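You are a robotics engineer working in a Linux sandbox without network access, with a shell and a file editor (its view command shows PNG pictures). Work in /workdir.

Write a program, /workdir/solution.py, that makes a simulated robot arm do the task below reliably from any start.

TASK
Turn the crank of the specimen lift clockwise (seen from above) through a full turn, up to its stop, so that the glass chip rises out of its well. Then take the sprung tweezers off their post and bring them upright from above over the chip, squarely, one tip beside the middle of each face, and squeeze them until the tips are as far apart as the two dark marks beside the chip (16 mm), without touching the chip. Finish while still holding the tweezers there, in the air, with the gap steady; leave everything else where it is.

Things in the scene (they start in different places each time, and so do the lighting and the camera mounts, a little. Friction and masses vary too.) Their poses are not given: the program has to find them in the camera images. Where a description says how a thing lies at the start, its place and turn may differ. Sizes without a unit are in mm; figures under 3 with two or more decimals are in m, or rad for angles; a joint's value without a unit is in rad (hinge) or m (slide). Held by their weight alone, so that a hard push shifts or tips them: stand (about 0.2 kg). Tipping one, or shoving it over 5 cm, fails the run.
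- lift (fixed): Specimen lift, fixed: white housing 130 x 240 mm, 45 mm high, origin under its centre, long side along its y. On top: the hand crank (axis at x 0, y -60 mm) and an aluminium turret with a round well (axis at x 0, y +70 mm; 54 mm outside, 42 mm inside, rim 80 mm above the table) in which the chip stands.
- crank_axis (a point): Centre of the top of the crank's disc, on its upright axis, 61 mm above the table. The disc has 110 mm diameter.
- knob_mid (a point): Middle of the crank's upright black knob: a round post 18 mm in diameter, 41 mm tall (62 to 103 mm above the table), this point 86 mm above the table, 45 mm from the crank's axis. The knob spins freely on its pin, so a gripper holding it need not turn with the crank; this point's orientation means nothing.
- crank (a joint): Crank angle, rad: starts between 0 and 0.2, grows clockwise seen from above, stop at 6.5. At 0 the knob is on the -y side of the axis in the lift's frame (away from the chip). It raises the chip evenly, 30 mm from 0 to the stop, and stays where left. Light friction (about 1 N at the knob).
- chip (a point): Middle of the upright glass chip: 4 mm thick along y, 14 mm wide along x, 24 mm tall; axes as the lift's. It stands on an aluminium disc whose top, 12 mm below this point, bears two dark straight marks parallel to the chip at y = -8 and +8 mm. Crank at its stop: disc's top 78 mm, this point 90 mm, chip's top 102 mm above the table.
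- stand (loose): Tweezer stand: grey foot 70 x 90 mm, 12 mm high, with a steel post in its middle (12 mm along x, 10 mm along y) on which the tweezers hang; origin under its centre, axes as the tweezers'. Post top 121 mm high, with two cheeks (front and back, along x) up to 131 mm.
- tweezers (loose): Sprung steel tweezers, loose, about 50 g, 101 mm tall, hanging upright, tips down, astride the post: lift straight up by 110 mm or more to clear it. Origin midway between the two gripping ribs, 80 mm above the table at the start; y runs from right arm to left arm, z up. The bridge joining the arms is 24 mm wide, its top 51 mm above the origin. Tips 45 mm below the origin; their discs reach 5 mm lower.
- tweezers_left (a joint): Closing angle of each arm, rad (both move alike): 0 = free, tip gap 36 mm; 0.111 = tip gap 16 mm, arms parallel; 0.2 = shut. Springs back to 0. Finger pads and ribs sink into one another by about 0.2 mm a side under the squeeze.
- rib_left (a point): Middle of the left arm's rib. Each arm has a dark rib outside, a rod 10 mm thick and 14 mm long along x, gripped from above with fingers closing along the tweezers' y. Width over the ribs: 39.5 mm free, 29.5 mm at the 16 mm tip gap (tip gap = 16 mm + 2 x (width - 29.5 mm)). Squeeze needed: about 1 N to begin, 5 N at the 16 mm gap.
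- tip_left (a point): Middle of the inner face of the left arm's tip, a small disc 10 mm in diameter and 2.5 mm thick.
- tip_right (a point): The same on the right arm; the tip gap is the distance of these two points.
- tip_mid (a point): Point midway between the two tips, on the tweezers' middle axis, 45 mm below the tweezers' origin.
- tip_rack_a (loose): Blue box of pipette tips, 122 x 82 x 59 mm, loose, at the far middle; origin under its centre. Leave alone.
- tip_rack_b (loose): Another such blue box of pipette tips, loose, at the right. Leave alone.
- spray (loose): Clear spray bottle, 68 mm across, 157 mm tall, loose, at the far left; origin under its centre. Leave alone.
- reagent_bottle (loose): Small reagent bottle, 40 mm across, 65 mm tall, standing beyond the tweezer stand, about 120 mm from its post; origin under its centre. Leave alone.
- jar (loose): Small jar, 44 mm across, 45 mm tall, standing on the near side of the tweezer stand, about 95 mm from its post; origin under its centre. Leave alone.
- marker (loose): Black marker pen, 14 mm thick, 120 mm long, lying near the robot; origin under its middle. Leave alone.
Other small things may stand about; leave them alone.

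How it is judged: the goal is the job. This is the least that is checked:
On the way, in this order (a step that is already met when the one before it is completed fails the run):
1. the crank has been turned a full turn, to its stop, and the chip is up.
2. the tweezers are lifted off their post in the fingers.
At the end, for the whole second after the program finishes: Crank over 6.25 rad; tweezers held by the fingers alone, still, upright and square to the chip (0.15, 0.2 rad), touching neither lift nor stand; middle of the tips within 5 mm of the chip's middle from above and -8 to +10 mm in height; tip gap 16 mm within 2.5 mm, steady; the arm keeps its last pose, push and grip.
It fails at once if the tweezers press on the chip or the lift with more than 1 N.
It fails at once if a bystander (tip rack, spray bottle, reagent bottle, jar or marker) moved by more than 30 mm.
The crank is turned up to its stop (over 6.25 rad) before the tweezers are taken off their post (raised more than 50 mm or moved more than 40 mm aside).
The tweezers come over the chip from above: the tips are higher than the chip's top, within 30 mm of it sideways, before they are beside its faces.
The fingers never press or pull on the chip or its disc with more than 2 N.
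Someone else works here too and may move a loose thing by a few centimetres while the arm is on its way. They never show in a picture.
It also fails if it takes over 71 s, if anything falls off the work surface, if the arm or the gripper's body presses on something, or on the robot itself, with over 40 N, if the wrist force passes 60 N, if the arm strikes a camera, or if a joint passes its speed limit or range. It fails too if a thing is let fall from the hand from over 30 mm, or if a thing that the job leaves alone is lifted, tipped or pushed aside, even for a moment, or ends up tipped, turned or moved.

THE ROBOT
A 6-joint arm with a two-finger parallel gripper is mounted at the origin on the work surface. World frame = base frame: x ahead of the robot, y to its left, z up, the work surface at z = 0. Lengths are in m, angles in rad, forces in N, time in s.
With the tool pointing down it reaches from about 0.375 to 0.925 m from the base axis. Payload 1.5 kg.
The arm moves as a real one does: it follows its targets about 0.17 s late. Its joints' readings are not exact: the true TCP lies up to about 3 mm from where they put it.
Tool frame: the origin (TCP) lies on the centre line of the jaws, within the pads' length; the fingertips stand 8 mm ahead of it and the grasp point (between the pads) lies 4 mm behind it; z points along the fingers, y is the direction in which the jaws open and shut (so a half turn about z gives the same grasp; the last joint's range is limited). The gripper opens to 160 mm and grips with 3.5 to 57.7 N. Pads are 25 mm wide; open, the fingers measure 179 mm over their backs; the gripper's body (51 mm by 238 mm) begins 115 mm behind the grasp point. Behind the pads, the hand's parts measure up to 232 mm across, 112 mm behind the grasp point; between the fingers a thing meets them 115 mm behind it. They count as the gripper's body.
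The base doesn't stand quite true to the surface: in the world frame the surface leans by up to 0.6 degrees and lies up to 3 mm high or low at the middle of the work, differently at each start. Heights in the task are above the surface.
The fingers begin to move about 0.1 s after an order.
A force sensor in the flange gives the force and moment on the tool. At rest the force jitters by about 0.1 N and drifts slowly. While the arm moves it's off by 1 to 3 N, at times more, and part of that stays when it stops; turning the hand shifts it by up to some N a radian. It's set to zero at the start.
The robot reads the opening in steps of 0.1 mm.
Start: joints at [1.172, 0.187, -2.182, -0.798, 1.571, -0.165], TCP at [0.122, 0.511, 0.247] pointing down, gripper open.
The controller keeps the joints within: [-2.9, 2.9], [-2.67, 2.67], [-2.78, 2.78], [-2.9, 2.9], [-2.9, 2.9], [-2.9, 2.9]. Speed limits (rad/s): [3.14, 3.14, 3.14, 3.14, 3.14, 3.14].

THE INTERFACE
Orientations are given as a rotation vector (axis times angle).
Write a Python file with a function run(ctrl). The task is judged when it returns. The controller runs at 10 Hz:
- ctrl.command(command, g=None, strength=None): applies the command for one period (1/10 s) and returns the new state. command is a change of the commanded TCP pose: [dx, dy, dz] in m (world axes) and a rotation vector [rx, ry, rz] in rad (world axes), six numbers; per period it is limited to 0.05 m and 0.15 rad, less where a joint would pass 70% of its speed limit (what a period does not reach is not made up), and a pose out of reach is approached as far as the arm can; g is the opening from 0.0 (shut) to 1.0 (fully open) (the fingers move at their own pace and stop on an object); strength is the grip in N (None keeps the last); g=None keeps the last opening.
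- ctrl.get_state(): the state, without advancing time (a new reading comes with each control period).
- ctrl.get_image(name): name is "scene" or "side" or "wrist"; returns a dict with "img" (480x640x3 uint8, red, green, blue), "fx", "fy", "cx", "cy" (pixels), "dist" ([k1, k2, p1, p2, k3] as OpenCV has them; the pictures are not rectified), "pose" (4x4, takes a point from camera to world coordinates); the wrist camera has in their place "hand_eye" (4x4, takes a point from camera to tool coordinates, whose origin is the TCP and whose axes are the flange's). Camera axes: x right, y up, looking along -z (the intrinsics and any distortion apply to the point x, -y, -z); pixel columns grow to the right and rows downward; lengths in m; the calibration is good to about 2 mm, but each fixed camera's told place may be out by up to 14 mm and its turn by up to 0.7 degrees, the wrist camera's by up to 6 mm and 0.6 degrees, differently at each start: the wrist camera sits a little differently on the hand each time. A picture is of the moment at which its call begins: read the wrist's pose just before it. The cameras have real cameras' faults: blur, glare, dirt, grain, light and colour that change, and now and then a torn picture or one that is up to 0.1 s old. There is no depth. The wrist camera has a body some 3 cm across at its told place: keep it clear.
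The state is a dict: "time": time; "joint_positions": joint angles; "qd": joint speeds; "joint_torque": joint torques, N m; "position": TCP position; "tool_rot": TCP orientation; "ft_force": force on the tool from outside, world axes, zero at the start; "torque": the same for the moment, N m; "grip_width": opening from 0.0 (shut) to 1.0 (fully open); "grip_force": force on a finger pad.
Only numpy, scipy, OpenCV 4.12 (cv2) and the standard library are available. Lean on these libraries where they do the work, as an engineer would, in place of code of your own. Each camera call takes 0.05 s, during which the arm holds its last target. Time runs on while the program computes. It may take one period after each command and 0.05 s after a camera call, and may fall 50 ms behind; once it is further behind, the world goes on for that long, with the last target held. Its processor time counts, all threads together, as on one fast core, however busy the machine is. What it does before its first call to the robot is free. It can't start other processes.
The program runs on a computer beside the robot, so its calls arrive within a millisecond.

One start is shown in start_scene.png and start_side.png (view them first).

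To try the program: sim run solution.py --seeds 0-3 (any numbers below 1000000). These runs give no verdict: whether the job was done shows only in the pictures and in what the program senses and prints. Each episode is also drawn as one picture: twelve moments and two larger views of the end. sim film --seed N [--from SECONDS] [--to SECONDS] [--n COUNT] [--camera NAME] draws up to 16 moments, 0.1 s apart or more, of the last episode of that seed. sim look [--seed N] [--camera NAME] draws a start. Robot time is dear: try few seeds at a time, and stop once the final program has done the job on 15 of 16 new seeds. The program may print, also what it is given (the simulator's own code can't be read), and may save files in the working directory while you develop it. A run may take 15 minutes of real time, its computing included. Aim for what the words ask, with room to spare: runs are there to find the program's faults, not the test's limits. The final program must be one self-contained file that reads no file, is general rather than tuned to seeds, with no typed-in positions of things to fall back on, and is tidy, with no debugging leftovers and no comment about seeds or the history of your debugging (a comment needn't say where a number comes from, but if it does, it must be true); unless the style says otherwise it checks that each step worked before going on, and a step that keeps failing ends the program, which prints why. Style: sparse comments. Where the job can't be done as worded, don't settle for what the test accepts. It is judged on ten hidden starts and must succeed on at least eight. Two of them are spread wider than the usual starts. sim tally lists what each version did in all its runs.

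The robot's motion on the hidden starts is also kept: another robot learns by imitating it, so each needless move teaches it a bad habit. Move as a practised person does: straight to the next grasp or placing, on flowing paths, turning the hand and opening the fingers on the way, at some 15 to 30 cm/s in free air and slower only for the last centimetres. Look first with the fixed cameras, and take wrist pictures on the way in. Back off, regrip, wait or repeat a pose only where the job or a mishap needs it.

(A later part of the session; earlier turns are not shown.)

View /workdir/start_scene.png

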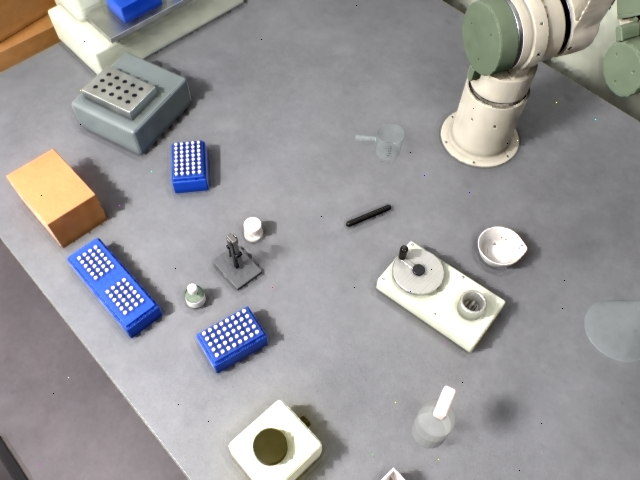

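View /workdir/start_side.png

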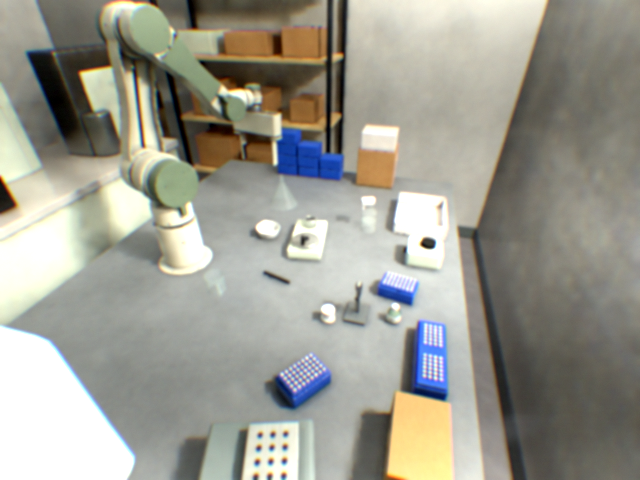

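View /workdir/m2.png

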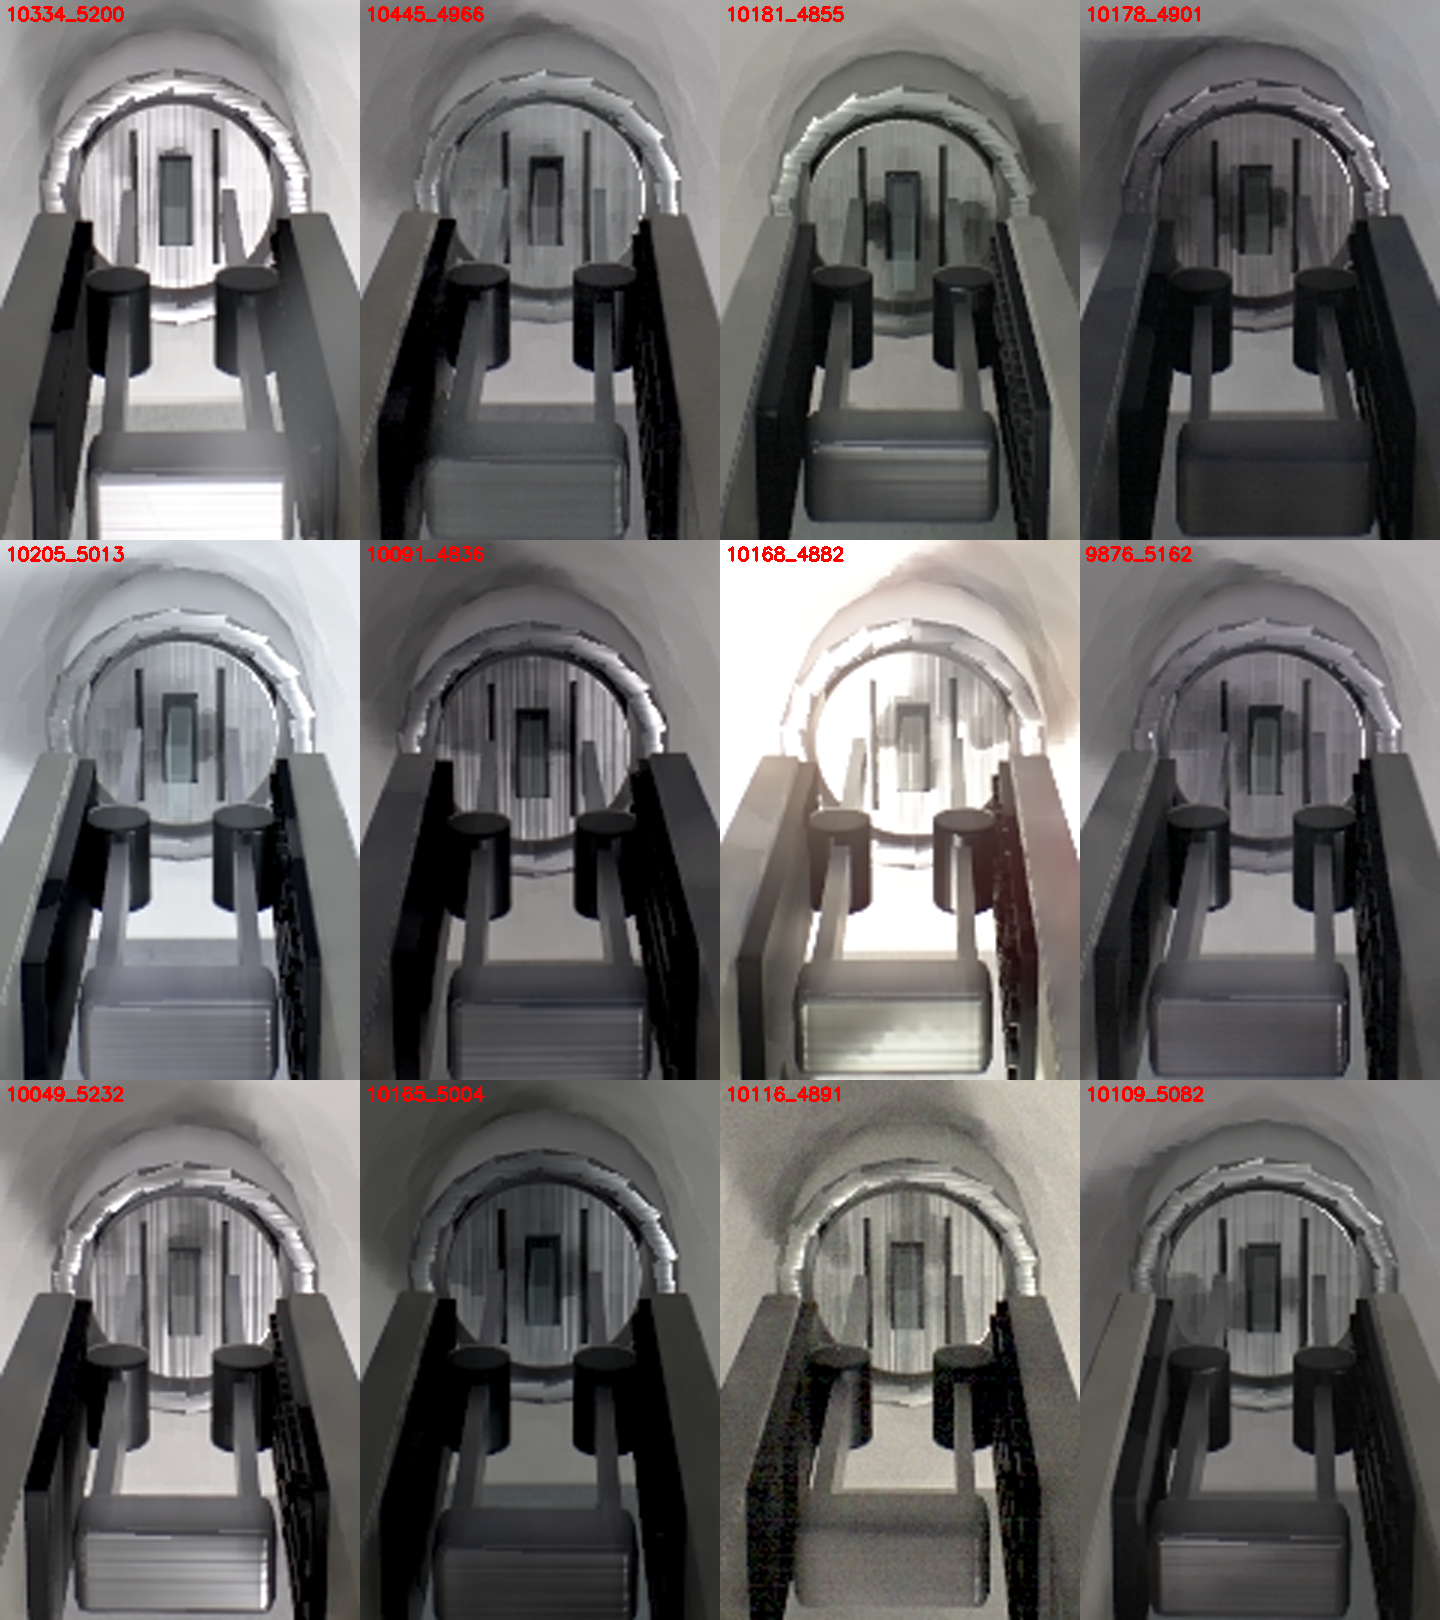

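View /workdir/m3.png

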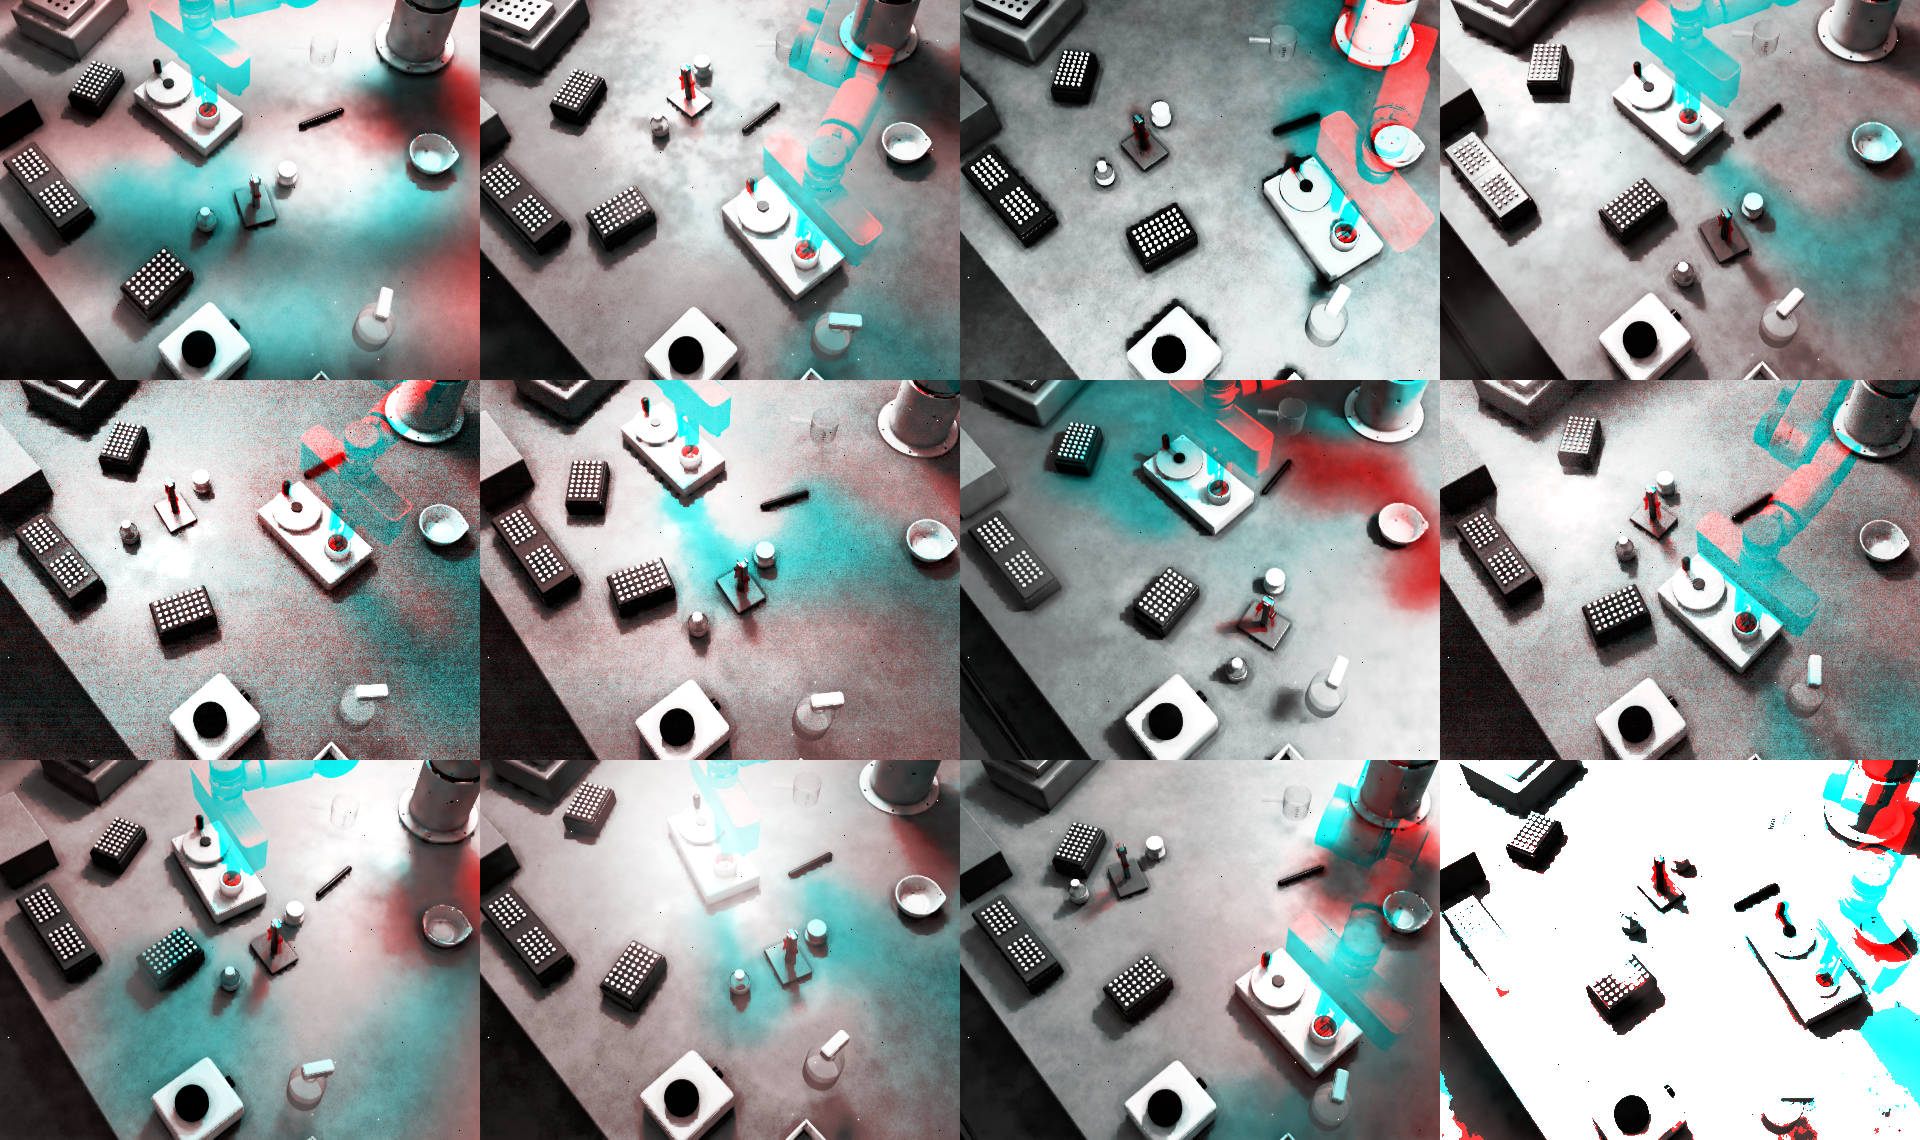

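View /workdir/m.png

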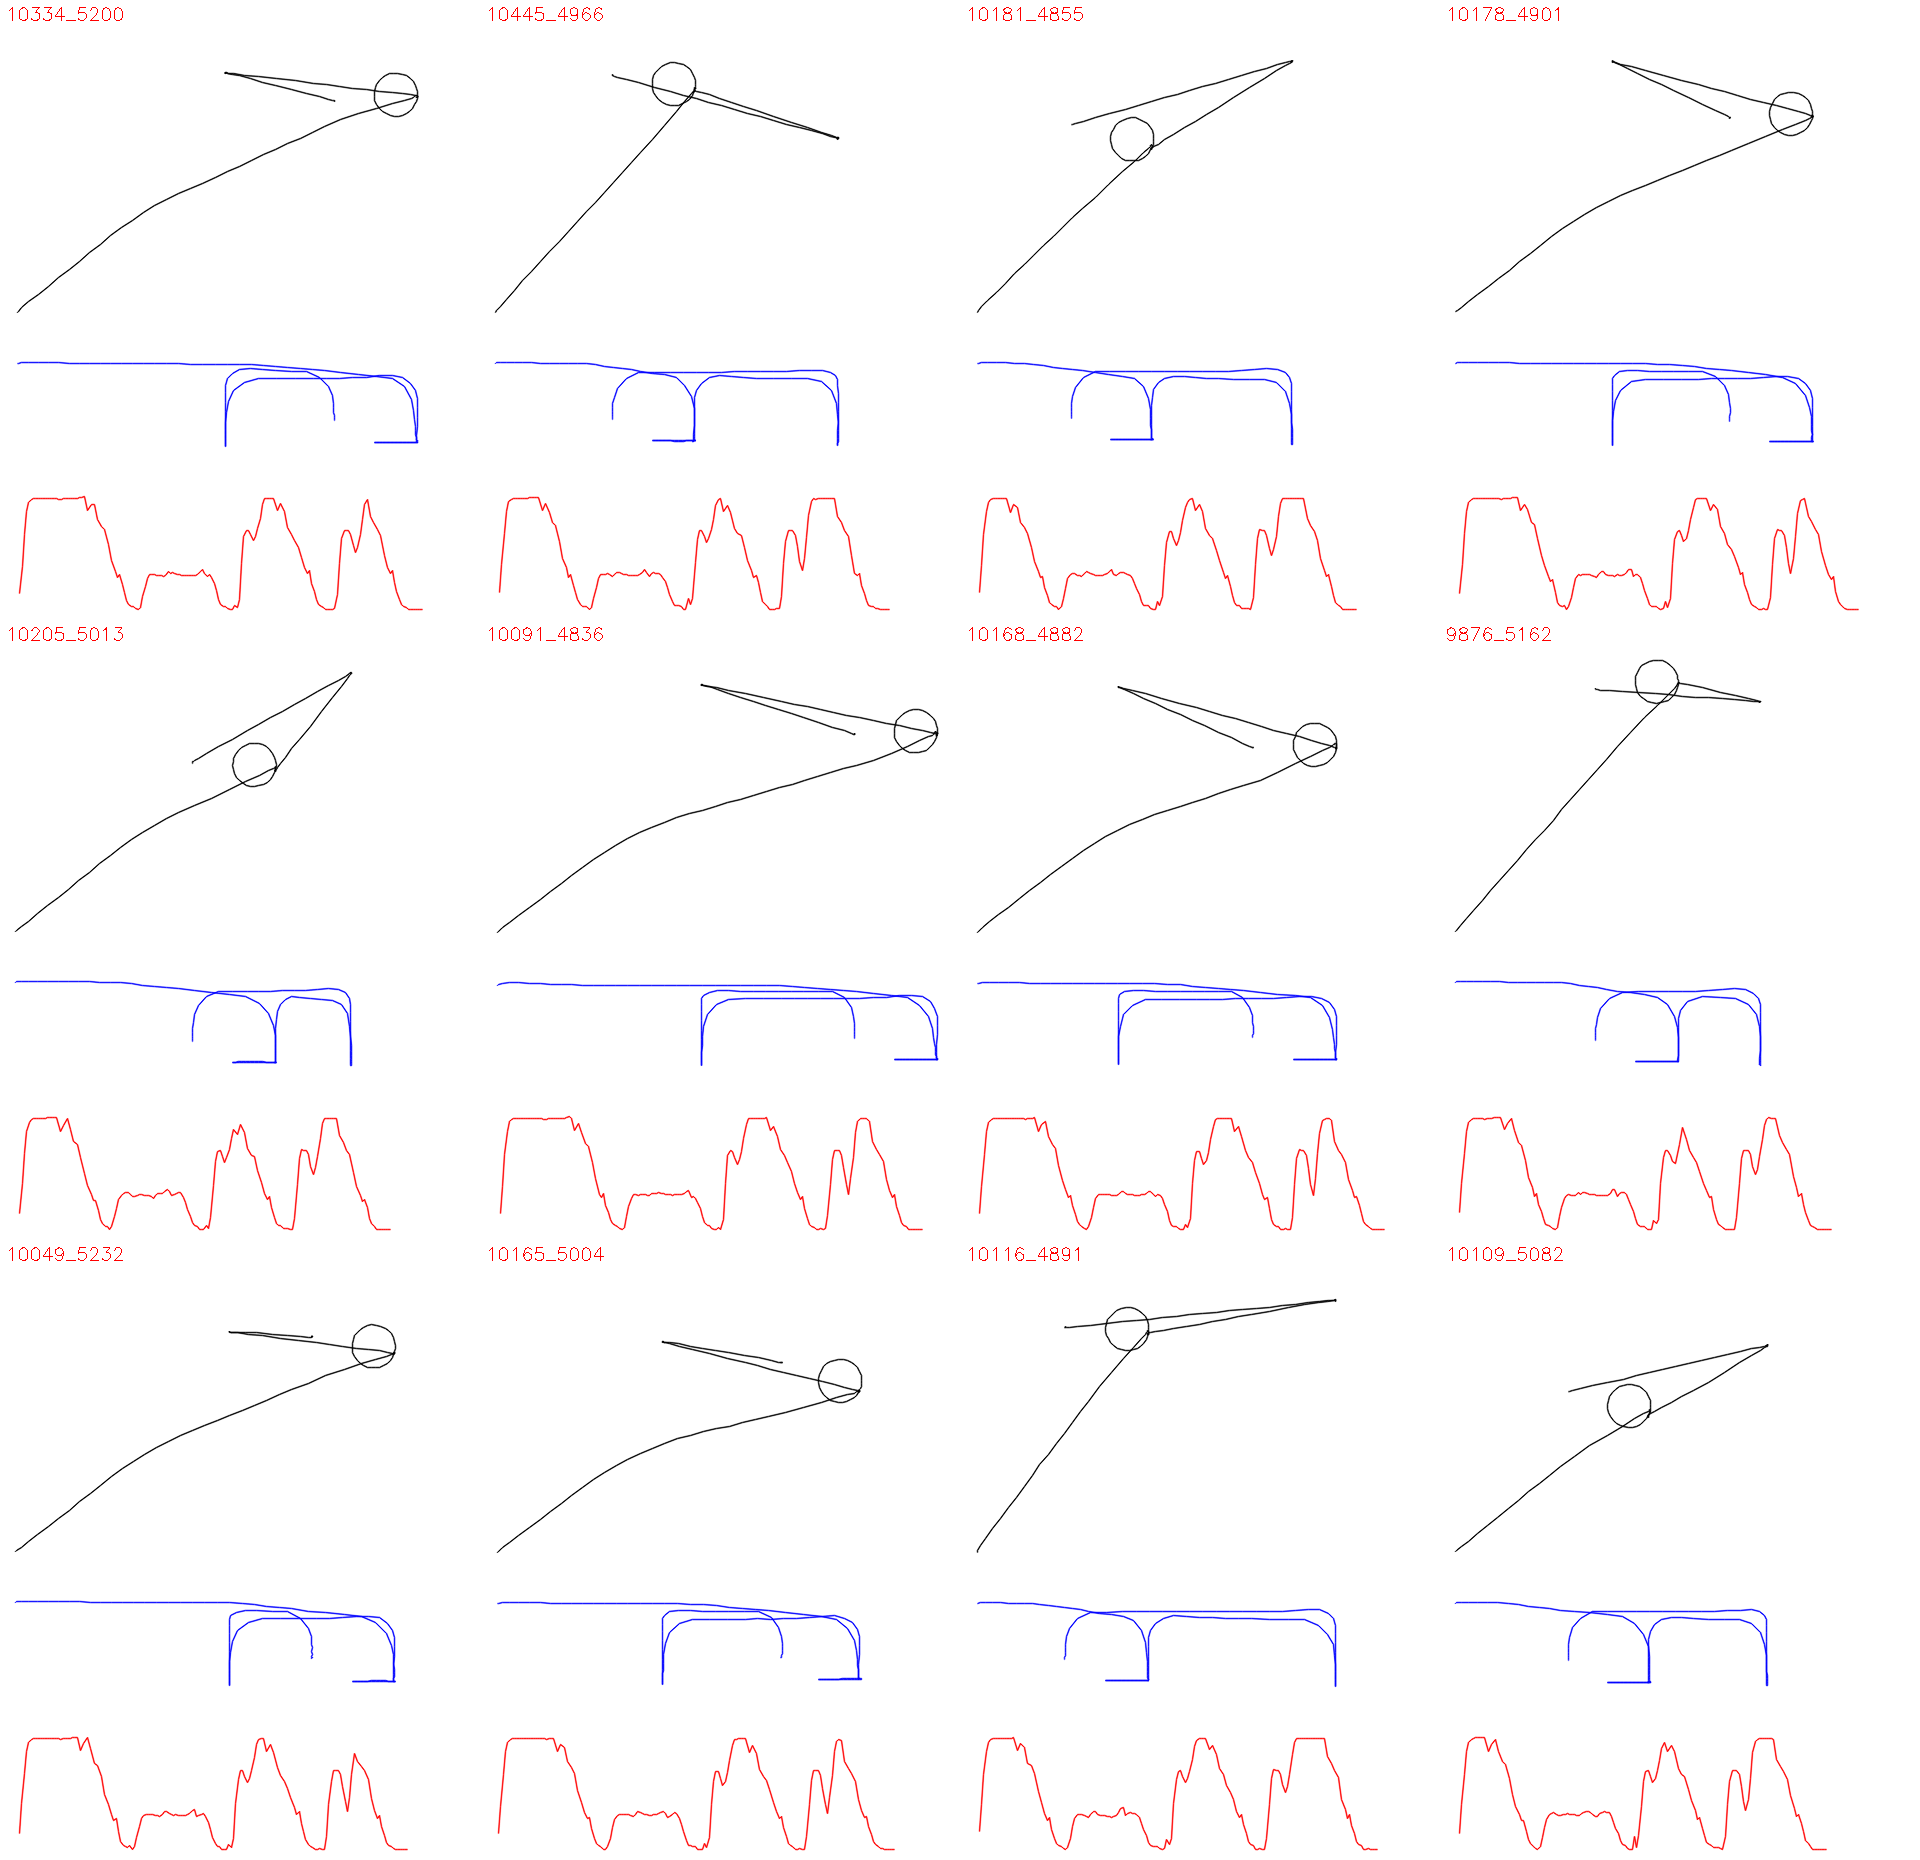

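```bash
cd /workdir; sim run solution.py --seeds 5013-5016 | tee o.txt; python3 -c "
import cv2,numpy as np,re
I=[cv2.imread(f) for f in re.findall(r'/workdir/\S+png',open('o.txt').read())]
cv2.imwrite('m.png',np.vstack([np.hstack([cv2.resize(i[675:,:600],None,fx=1.5,fy=1.5),cv2.resize(i[675:,600:],None,fx=1.5,fy=1.5)[:,150:750]]) for i in I]))"; sim tally solution.py; awk 'length>120' solution.py
```

View /workdir/m.png

```text
seed 5013: ran (18.98 s, 0.48 s of it while the program computed)
  peaks (forces smoothed over 0.04 s; joint_speed as a share of its limit): {'wrist_N': 11.89, 'joint_speed': 0.28}
seed 5014: ran (17.69 s, 0.49 s of it while the program computed)
  peaks (forces smoothed over 0.04 s; joint_speed as a share of its limit): {'wrist_N': 17.56, 'joint_speed': 0.25}
seed 5015: ran (19.55 s, 0.5 s of it while the program computed)
  peaks (forces smoothed over 0.04 s; joint_speed as a share of its limit): {'wrist_N': 15.37, 'joint_speed': 0.23}
seed 5016: ran (19.78 s, 0.43 s of it while the program computed)
  peaks (forces smoothed over 0.04 s; joint_speed as a share of its limit): {'wrist_N': 11.87, 'joint_speed': 0.22}
seed 5013 drawn, picture: /workdir/pics/film_50_5013.png
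seed 5014 drawn, picture: /workdir/pics/film_50_5014.png
seed 5015 drawn, picture: /workdir/pics/film_50_5015.png
seed 5016 drawn, picture: /workdir/pics/film_50_5016.png
4 run
version 1, grab.py: 8 runs, on seeds 0-7; peak wrist force 0 N, highest fall 0 mm, largest shift of a thing to be left alone 0 mm
version 2, probe.py: 2 runs, on seeds 0-1; peak wrist force 3 N, highest fall 0 mm, largest shift of a thing to be left alone 0 mm
version 3, dev.py: 14 runs, on seeds 0-5,16,24,27,47,62,89,95; peak wrist force 20 N, highest fall 0 mm, largest shift of a thing to be left alone 0 mm
version 4, touch.py: 4 runs, on seeds 5-8; peak wrist force 22 N, highest fall 0 mm, largest shift of a thing to be left alone 0 mm
version 5, nudge.py: 6 runs, on seeds 100-103; peak wrist force 25 N, highest fall 0 mm, largest shift of a thing to be left alone 0 mm
version 6, dev.py: 12 runs, on seeds 5001-5012; peak wrist force 20 N, highest fall 0 mm, largest shift of a thing to be left alone 0 mm
version 7, solution.py as it stands: 4 runs, on seeds 5013-5016; peak wrist force 18 N, highest fall 0 mm, largest shift of a thing to be left alone 0 mm
```

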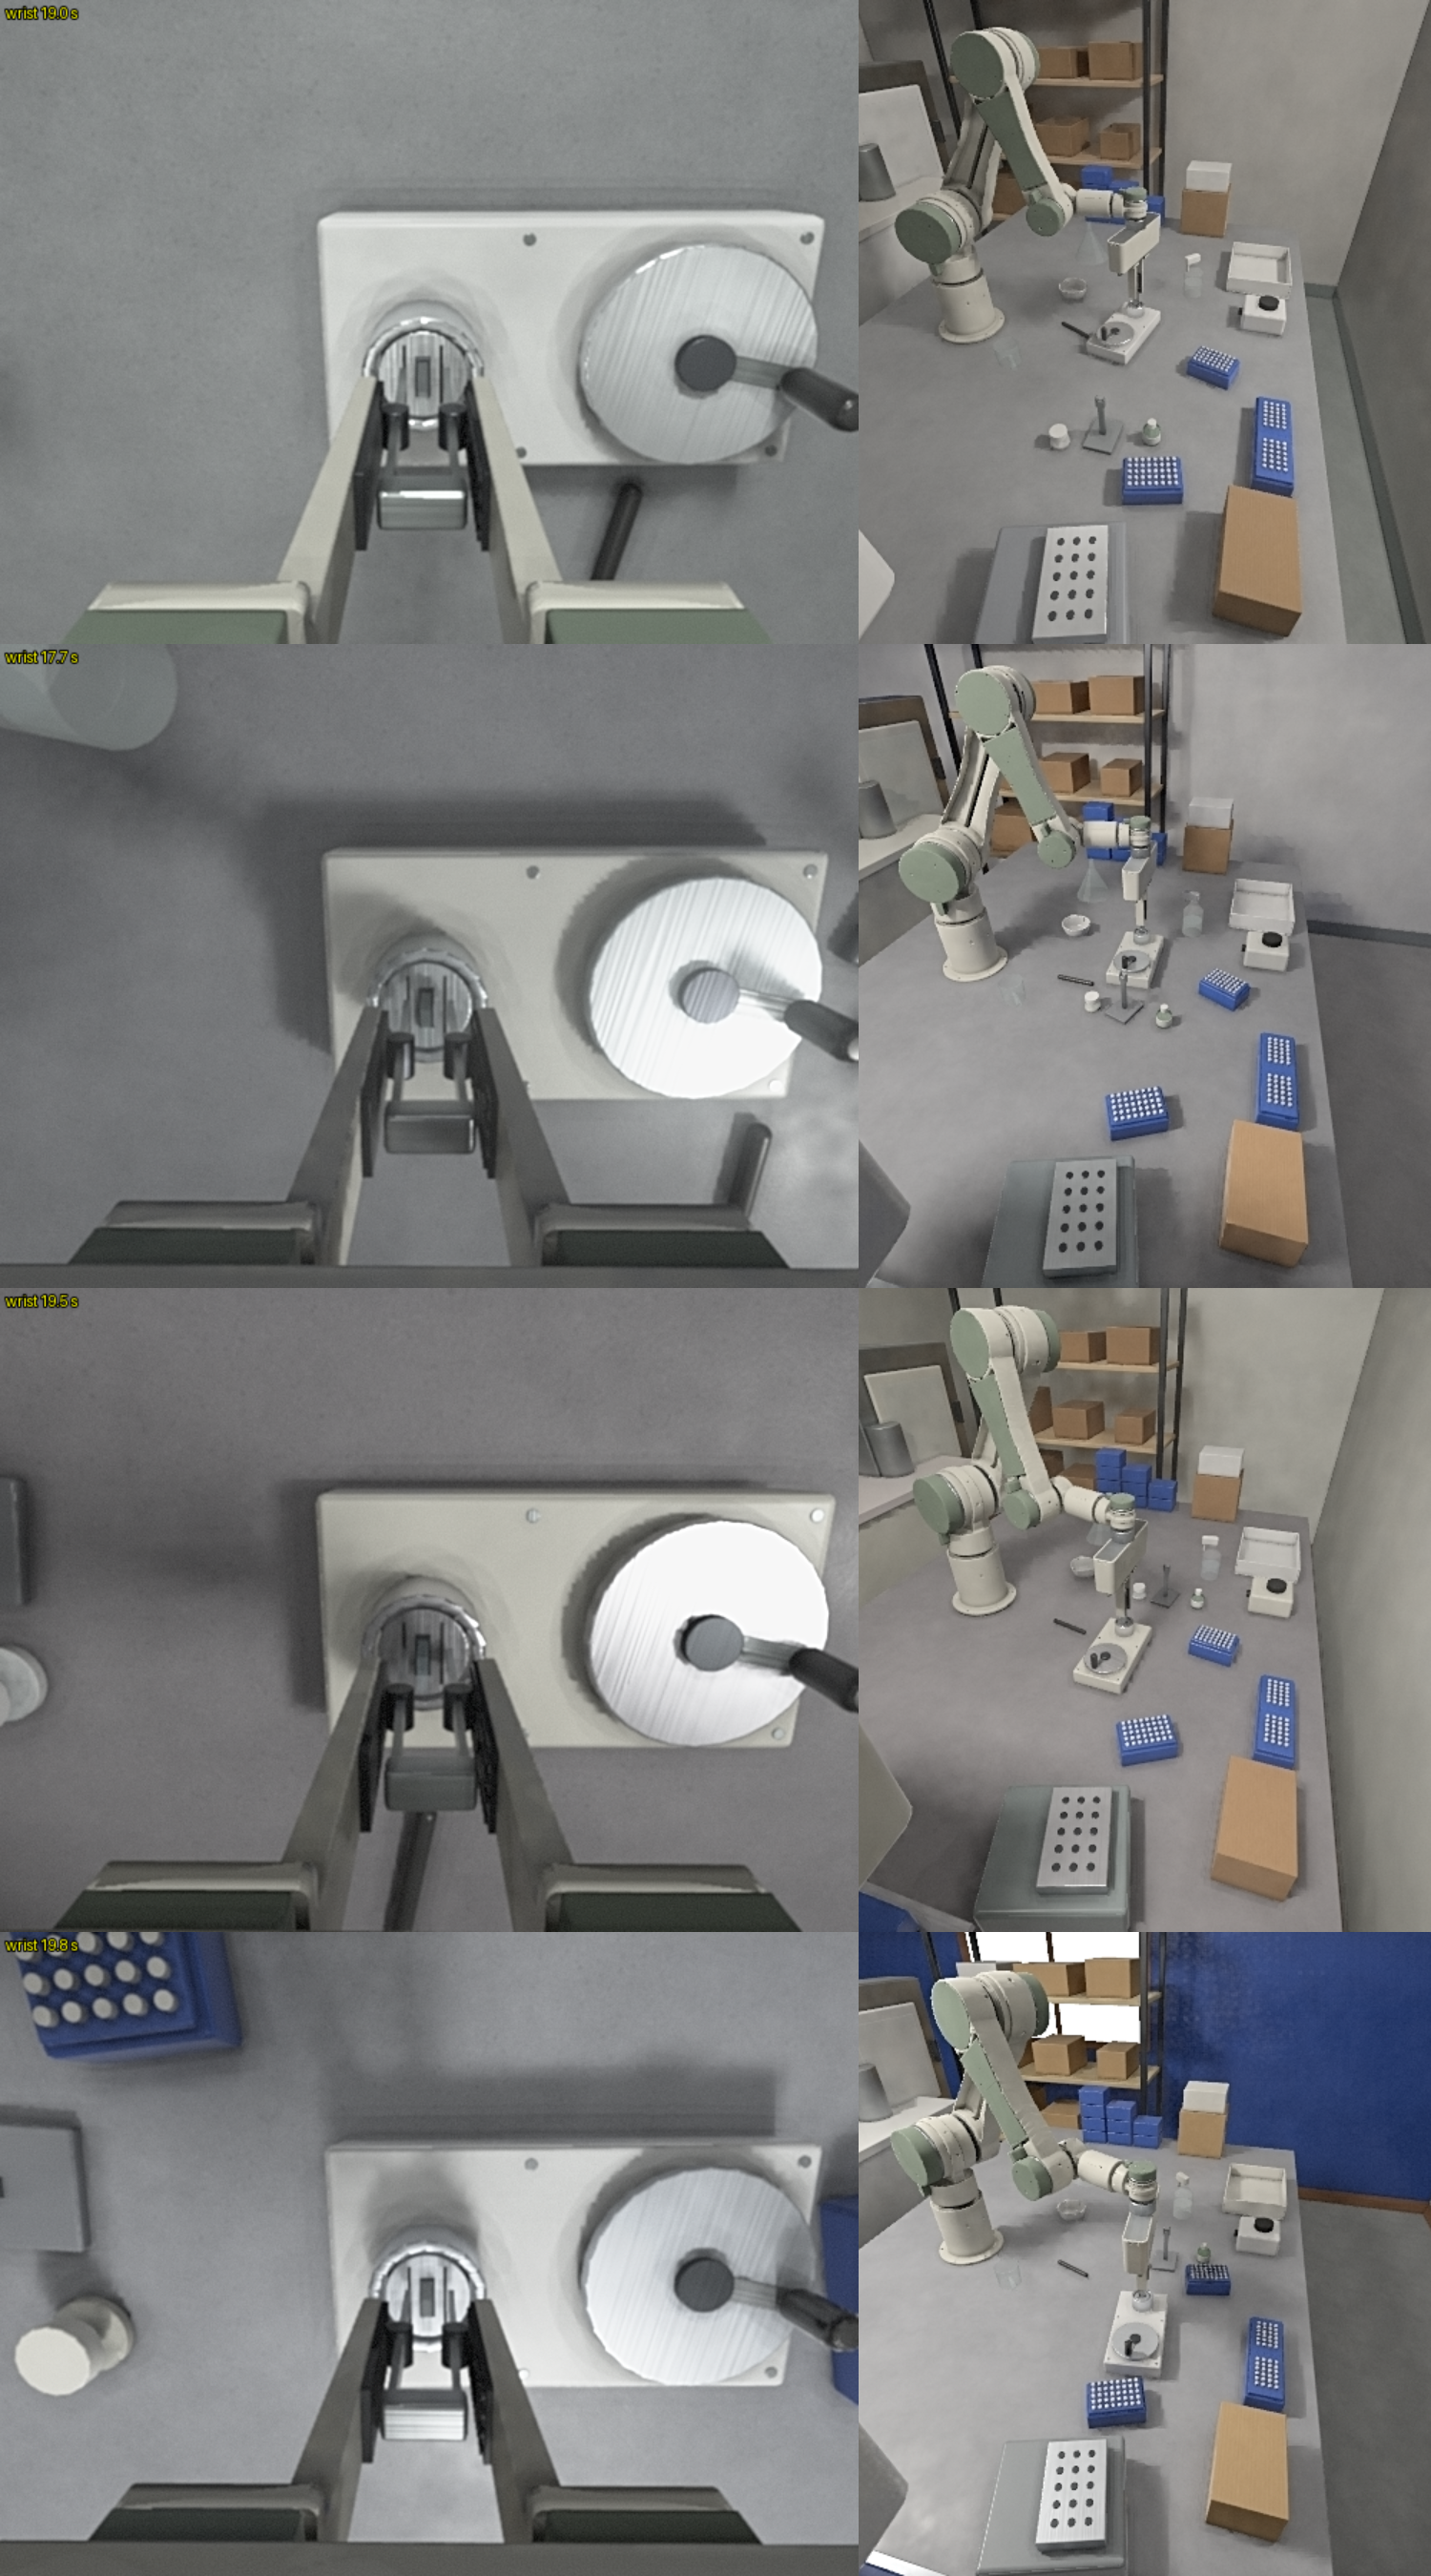

